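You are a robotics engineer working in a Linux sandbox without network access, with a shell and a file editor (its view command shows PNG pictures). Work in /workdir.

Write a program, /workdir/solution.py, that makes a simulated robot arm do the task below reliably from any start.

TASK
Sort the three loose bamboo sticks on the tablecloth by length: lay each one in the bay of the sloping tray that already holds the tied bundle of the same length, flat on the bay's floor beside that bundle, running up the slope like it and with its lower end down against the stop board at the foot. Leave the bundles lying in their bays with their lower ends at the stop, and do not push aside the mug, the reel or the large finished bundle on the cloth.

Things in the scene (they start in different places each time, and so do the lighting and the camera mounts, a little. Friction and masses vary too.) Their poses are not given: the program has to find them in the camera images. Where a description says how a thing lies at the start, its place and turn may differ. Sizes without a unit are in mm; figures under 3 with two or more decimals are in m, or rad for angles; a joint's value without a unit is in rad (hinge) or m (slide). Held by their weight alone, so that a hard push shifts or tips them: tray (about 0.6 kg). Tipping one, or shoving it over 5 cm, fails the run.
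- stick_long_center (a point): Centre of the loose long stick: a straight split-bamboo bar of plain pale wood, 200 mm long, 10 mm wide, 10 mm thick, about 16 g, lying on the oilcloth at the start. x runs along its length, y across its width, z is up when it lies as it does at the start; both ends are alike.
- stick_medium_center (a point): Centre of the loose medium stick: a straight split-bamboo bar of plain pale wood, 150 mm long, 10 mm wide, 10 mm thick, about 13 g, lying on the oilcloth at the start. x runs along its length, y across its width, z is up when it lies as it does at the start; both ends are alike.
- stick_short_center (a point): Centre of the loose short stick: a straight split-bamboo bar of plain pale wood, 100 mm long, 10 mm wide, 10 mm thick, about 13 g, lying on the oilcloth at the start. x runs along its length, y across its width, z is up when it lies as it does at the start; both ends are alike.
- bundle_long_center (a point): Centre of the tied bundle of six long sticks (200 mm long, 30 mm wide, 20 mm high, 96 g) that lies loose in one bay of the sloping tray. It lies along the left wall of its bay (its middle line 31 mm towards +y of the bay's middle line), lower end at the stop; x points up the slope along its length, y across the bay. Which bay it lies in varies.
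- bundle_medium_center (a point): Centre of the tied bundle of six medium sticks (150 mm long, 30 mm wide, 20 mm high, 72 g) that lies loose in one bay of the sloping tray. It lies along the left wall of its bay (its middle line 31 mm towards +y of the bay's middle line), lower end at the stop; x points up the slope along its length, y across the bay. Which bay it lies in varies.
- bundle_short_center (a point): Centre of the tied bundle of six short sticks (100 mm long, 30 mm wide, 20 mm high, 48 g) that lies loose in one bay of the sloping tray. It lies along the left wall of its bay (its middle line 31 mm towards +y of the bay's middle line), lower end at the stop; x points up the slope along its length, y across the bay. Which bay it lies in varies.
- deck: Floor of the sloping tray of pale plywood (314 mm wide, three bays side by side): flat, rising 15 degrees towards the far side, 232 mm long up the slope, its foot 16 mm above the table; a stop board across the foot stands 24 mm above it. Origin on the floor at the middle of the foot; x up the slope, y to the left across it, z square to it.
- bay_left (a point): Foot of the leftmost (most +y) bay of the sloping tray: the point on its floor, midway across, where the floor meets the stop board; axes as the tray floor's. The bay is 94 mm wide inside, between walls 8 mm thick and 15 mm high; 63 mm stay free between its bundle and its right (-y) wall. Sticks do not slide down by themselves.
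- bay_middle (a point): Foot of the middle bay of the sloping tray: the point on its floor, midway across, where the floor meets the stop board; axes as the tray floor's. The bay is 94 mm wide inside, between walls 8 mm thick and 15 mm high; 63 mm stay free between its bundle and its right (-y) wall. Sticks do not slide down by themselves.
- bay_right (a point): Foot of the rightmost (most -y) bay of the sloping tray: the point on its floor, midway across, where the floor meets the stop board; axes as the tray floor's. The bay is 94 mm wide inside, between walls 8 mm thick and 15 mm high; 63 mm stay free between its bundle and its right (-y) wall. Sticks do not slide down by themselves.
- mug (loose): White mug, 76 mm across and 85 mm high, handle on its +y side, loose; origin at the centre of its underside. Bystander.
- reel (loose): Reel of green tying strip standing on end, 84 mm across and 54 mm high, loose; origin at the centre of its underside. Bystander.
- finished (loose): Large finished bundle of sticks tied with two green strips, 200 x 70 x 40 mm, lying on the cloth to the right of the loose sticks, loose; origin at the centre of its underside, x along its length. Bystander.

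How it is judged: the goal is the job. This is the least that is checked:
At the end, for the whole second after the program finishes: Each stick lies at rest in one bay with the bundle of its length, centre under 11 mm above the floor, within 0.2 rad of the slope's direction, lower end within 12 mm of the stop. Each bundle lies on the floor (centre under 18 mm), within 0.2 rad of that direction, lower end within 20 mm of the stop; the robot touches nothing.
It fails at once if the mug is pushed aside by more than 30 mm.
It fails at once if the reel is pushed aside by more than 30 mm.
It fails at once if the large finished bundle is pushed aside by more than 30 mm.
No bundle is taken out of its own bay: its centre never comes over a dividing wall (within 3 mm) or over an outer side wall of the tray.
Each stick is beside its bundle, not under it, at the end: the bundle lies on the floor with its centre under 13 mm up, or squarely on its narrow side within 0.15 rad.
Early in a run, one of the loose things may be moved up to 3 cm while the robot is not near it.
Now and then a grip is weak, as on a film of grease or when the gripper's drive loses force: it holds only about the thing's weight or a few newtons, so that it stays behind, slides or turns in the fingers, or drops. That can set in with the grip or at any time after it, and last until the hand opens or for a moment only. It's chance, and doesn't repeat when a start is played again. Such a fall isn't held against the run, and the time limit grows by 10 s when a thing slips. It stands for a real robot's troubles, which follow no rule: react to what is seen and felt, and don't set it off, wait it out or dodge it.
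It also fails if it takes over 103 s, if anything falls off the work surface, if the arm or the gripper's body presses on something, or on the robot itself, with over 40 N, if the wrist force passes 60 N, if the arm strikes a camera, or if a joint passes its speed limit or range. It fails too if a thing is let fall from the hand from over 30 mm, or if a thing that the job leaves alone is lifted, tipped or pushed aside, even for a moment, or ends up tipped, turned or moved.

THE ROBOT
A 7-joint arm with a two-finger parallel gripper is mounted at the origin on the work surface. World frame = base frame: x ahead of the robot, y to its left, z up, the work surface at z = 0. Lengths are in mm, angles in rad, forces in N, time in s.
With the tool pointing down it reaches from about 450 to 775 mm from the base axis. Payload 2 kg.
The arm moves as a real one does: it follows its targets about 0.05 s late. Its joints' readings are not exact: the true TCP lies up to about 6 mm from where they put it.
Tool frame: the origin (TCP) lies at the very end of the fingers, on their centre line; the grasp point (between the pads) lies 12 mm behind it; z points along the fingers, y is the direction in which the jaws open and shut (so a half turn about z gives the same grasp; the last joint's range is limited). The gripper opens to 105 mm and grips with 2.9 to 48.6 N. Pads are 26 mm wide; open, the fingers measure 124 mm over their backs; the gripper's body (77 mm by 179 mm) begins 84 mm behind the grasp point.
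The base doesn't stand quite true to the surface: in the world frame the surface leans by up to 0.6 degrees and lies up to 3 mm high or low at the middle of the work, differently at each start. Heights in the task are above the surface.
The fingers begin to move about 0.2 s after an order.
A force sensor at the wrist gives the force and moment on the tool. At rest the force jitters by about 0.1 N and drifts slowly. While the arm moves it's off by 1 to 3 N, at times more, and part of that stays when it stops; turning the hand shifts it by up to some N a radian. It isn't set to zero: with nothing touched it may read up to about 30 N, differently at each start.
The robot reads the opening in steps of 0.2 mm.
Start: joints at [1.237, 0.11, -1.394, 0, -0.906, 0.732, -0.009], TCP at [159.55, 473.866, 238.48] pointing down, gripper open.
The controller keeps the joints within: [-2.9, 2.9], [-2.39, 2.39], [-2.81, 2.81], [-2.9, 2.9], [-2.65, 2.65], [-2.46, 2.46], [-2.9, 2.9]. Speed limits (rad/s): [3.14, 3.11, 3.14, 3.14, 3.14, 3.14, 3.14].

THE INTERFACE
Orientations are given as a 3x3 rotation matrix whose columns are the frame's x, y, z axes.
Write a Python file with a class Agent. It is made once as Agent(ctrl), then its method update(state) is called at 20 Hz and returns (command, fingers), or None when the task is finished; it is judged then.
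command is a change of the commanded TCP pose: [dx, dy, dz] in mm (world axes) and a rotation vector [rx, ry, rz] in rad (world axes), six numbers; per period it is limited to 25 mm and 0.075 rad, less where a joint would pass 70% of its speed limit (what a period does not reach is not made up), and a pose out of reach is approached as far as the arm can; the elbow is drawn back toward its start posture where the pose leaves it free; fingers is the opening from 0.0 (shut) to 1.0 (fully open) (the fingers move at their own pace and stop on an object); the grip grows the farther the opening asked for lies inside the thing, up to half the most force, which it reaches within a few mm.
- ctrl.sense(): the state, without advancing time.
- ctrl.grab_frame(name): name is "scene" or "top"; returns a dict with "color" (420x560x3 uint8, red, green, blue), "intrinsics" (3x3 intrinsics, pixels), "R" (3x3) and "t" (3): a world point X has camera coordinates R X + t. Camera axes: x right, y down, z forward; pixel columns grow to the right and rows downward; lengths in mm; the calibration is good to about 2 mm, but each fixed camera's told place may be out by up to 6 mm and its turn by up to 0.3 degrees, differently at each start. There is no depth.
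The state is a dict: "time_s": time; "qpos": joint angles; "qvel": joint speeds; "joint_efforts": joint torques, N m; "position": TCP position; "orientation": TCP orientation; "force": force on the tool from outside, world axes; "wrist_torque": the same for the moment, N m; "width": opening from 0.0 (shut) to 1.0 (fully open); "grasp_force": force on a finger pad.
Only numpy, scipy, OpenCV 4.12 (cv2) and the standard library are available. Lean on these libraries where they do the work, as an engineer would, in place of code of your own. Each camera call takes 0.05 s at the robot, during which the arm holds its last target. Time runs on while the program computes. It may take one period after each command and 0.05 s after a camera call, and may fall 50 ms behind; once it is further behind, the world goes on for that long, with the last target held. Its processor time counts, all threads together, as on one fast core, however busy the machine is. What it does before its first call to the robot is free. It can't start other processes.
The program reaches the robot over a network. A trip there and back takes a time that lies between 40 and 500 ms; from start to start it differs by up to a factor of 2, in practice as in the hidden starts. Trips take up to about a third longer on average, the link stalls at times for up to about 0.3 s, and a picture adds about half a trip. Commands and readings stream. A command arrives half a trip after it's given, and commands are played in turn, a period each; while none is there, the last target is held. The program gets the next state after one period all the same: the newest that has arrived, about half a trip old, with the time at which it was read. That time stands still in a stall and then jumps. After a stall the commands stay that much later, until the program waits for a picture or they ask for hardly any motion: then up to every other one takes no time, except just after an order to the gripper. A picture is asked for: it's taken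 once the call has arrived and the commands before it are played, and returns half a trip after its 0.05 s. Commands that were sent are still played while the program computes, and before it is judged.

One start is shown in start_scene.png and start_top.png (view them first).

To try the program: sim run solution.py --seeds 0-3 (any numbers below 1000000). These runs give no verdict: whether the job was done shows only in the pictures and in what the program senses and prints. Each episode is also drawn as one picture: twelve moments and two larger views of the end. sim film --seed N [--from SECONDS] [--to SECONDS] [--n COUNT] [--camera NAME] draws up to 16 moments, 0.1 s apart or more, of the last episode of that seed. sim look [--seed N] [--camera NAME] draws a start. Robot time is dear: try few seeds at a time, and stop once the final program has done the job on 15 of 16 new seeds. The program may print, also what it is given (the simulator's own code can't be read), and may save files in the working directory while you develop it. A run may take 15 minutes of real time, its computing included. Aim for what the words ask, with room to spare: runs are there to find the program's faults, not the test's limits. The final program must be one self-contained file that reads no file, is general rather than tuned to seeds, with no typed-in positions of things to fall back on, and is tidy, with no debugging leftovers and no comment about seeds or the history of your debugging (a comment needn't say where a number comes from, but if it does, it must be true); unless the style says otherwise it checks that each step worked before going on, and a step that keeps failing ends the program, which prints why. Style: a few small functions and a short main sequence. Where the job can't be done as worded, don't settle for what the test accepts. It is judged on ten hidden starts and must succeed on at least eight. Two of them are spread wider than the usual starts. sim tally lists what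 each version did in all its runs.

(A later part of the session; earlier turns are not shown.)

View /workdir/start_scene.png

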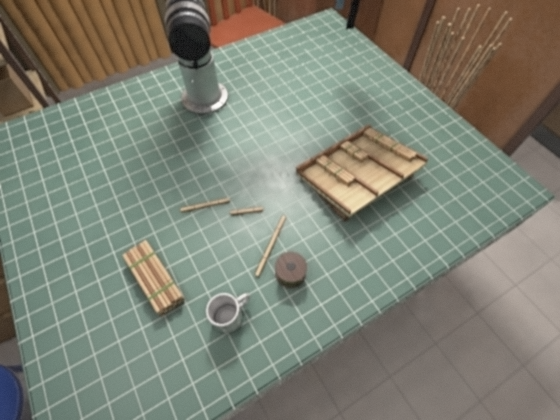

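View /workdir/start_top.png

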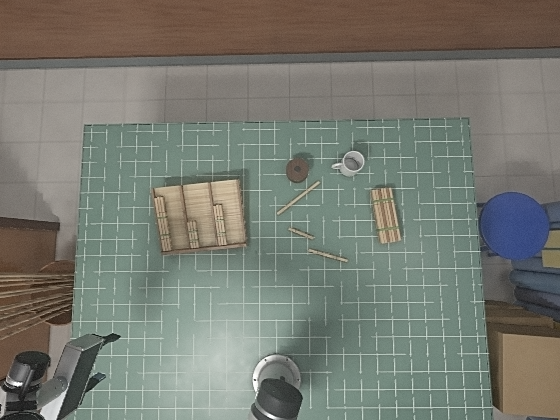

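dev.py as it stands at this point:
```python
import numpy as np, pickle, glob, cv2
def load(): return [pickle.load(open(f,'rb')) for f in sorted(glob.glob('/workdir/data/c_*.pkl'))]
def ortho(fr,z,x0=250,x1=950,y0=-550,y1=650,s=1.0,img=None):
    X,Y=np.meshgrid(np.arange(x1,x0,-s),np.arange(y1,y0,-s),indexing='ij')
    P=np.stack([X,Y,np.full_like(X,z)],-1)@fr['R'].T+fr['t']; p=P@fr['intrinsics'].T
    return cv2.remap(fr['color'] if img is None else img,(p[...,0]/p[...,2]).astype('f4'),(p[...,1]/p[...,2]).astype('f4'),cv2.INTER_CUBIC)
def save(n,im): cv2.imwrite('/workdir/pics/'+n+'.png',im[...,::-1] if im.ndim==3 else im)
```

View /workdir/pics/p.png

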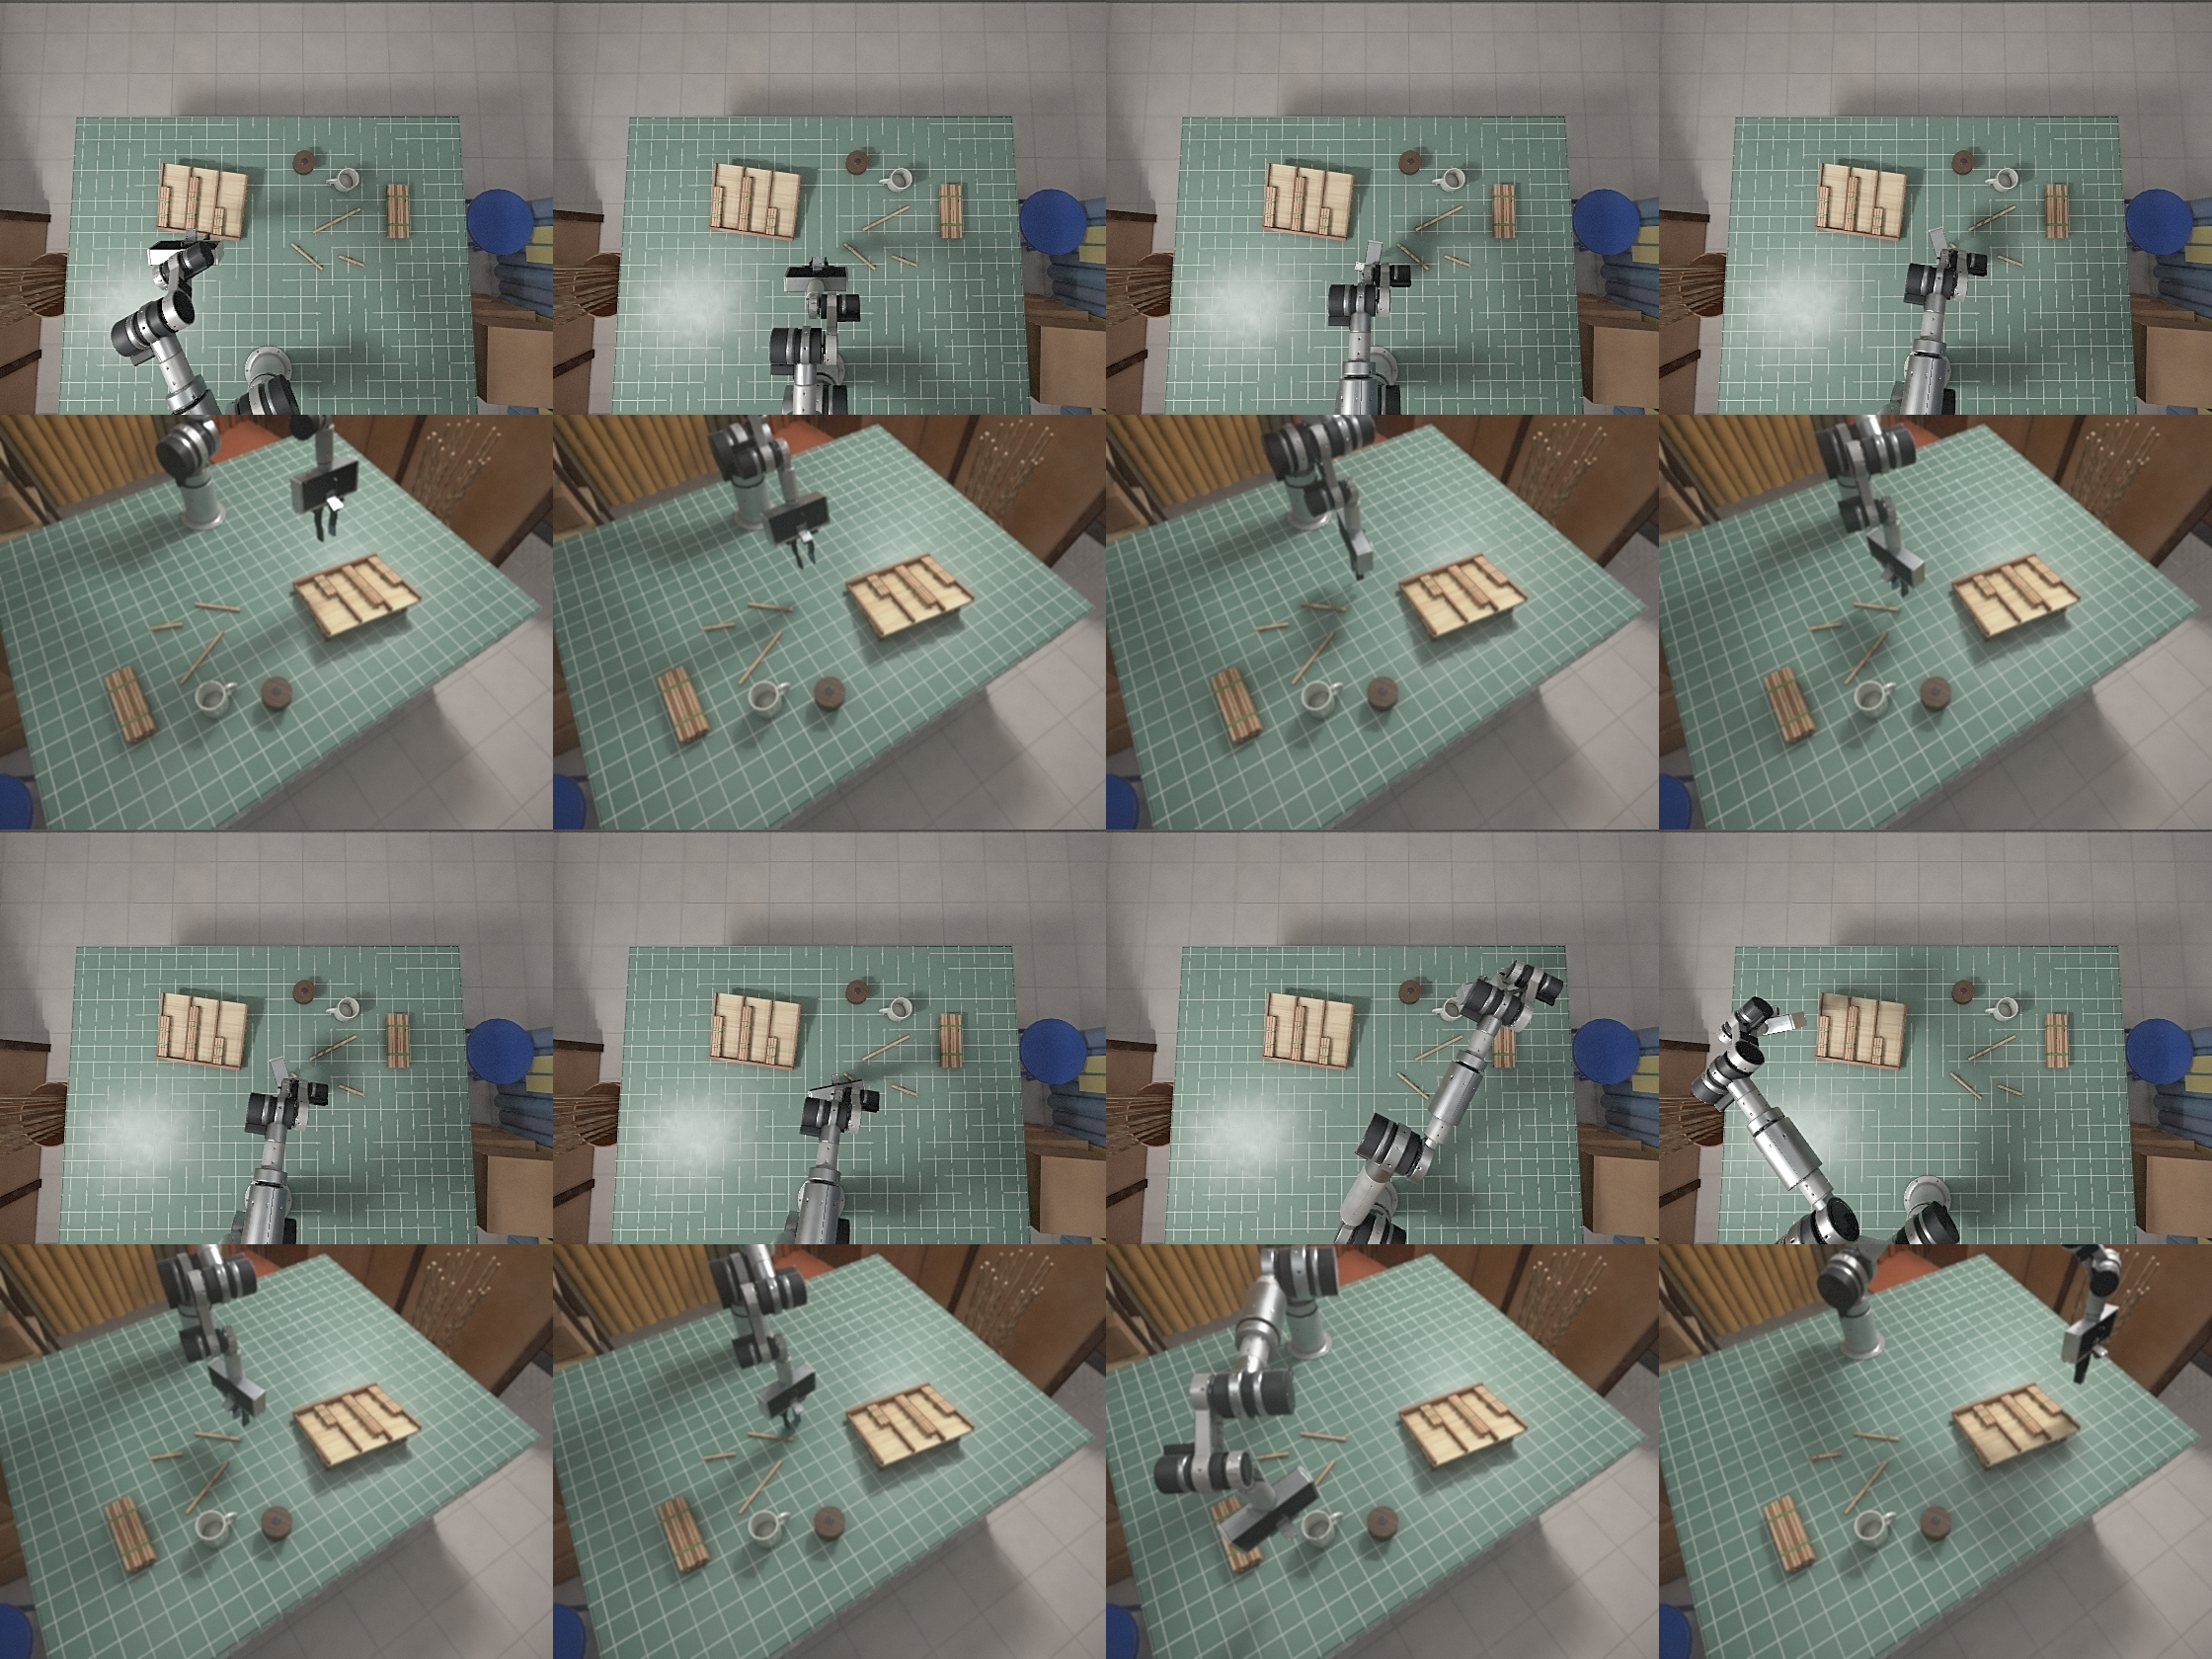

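```bash
cd /workdir; python3 -c "
from dev import *
L,P=pickle.load(open('data/probe.pkl','rb'))
D=load()
up=lambda im,x,y,w,h,k:cv2.resize(im[y:y+h,x:x+w],None,fx=k,fy=k,interpolation=cv2.INTER_CUBIC)
save('p',np.vstack([np.hstack([up(P[0][1]['scene']['color'],275,20,160,120,6),up(P[6][1]['scene']['color'],380,50,160,120,6)]),np.hstack([up(P[2][1]['scene']['color'],280,125,160,120,6),up(P[2][1]['top']['color'],130,140,160,120,6)])]))
"
```

View /workdir/pics/p.png

View /workdir/pics/film_13_0.png

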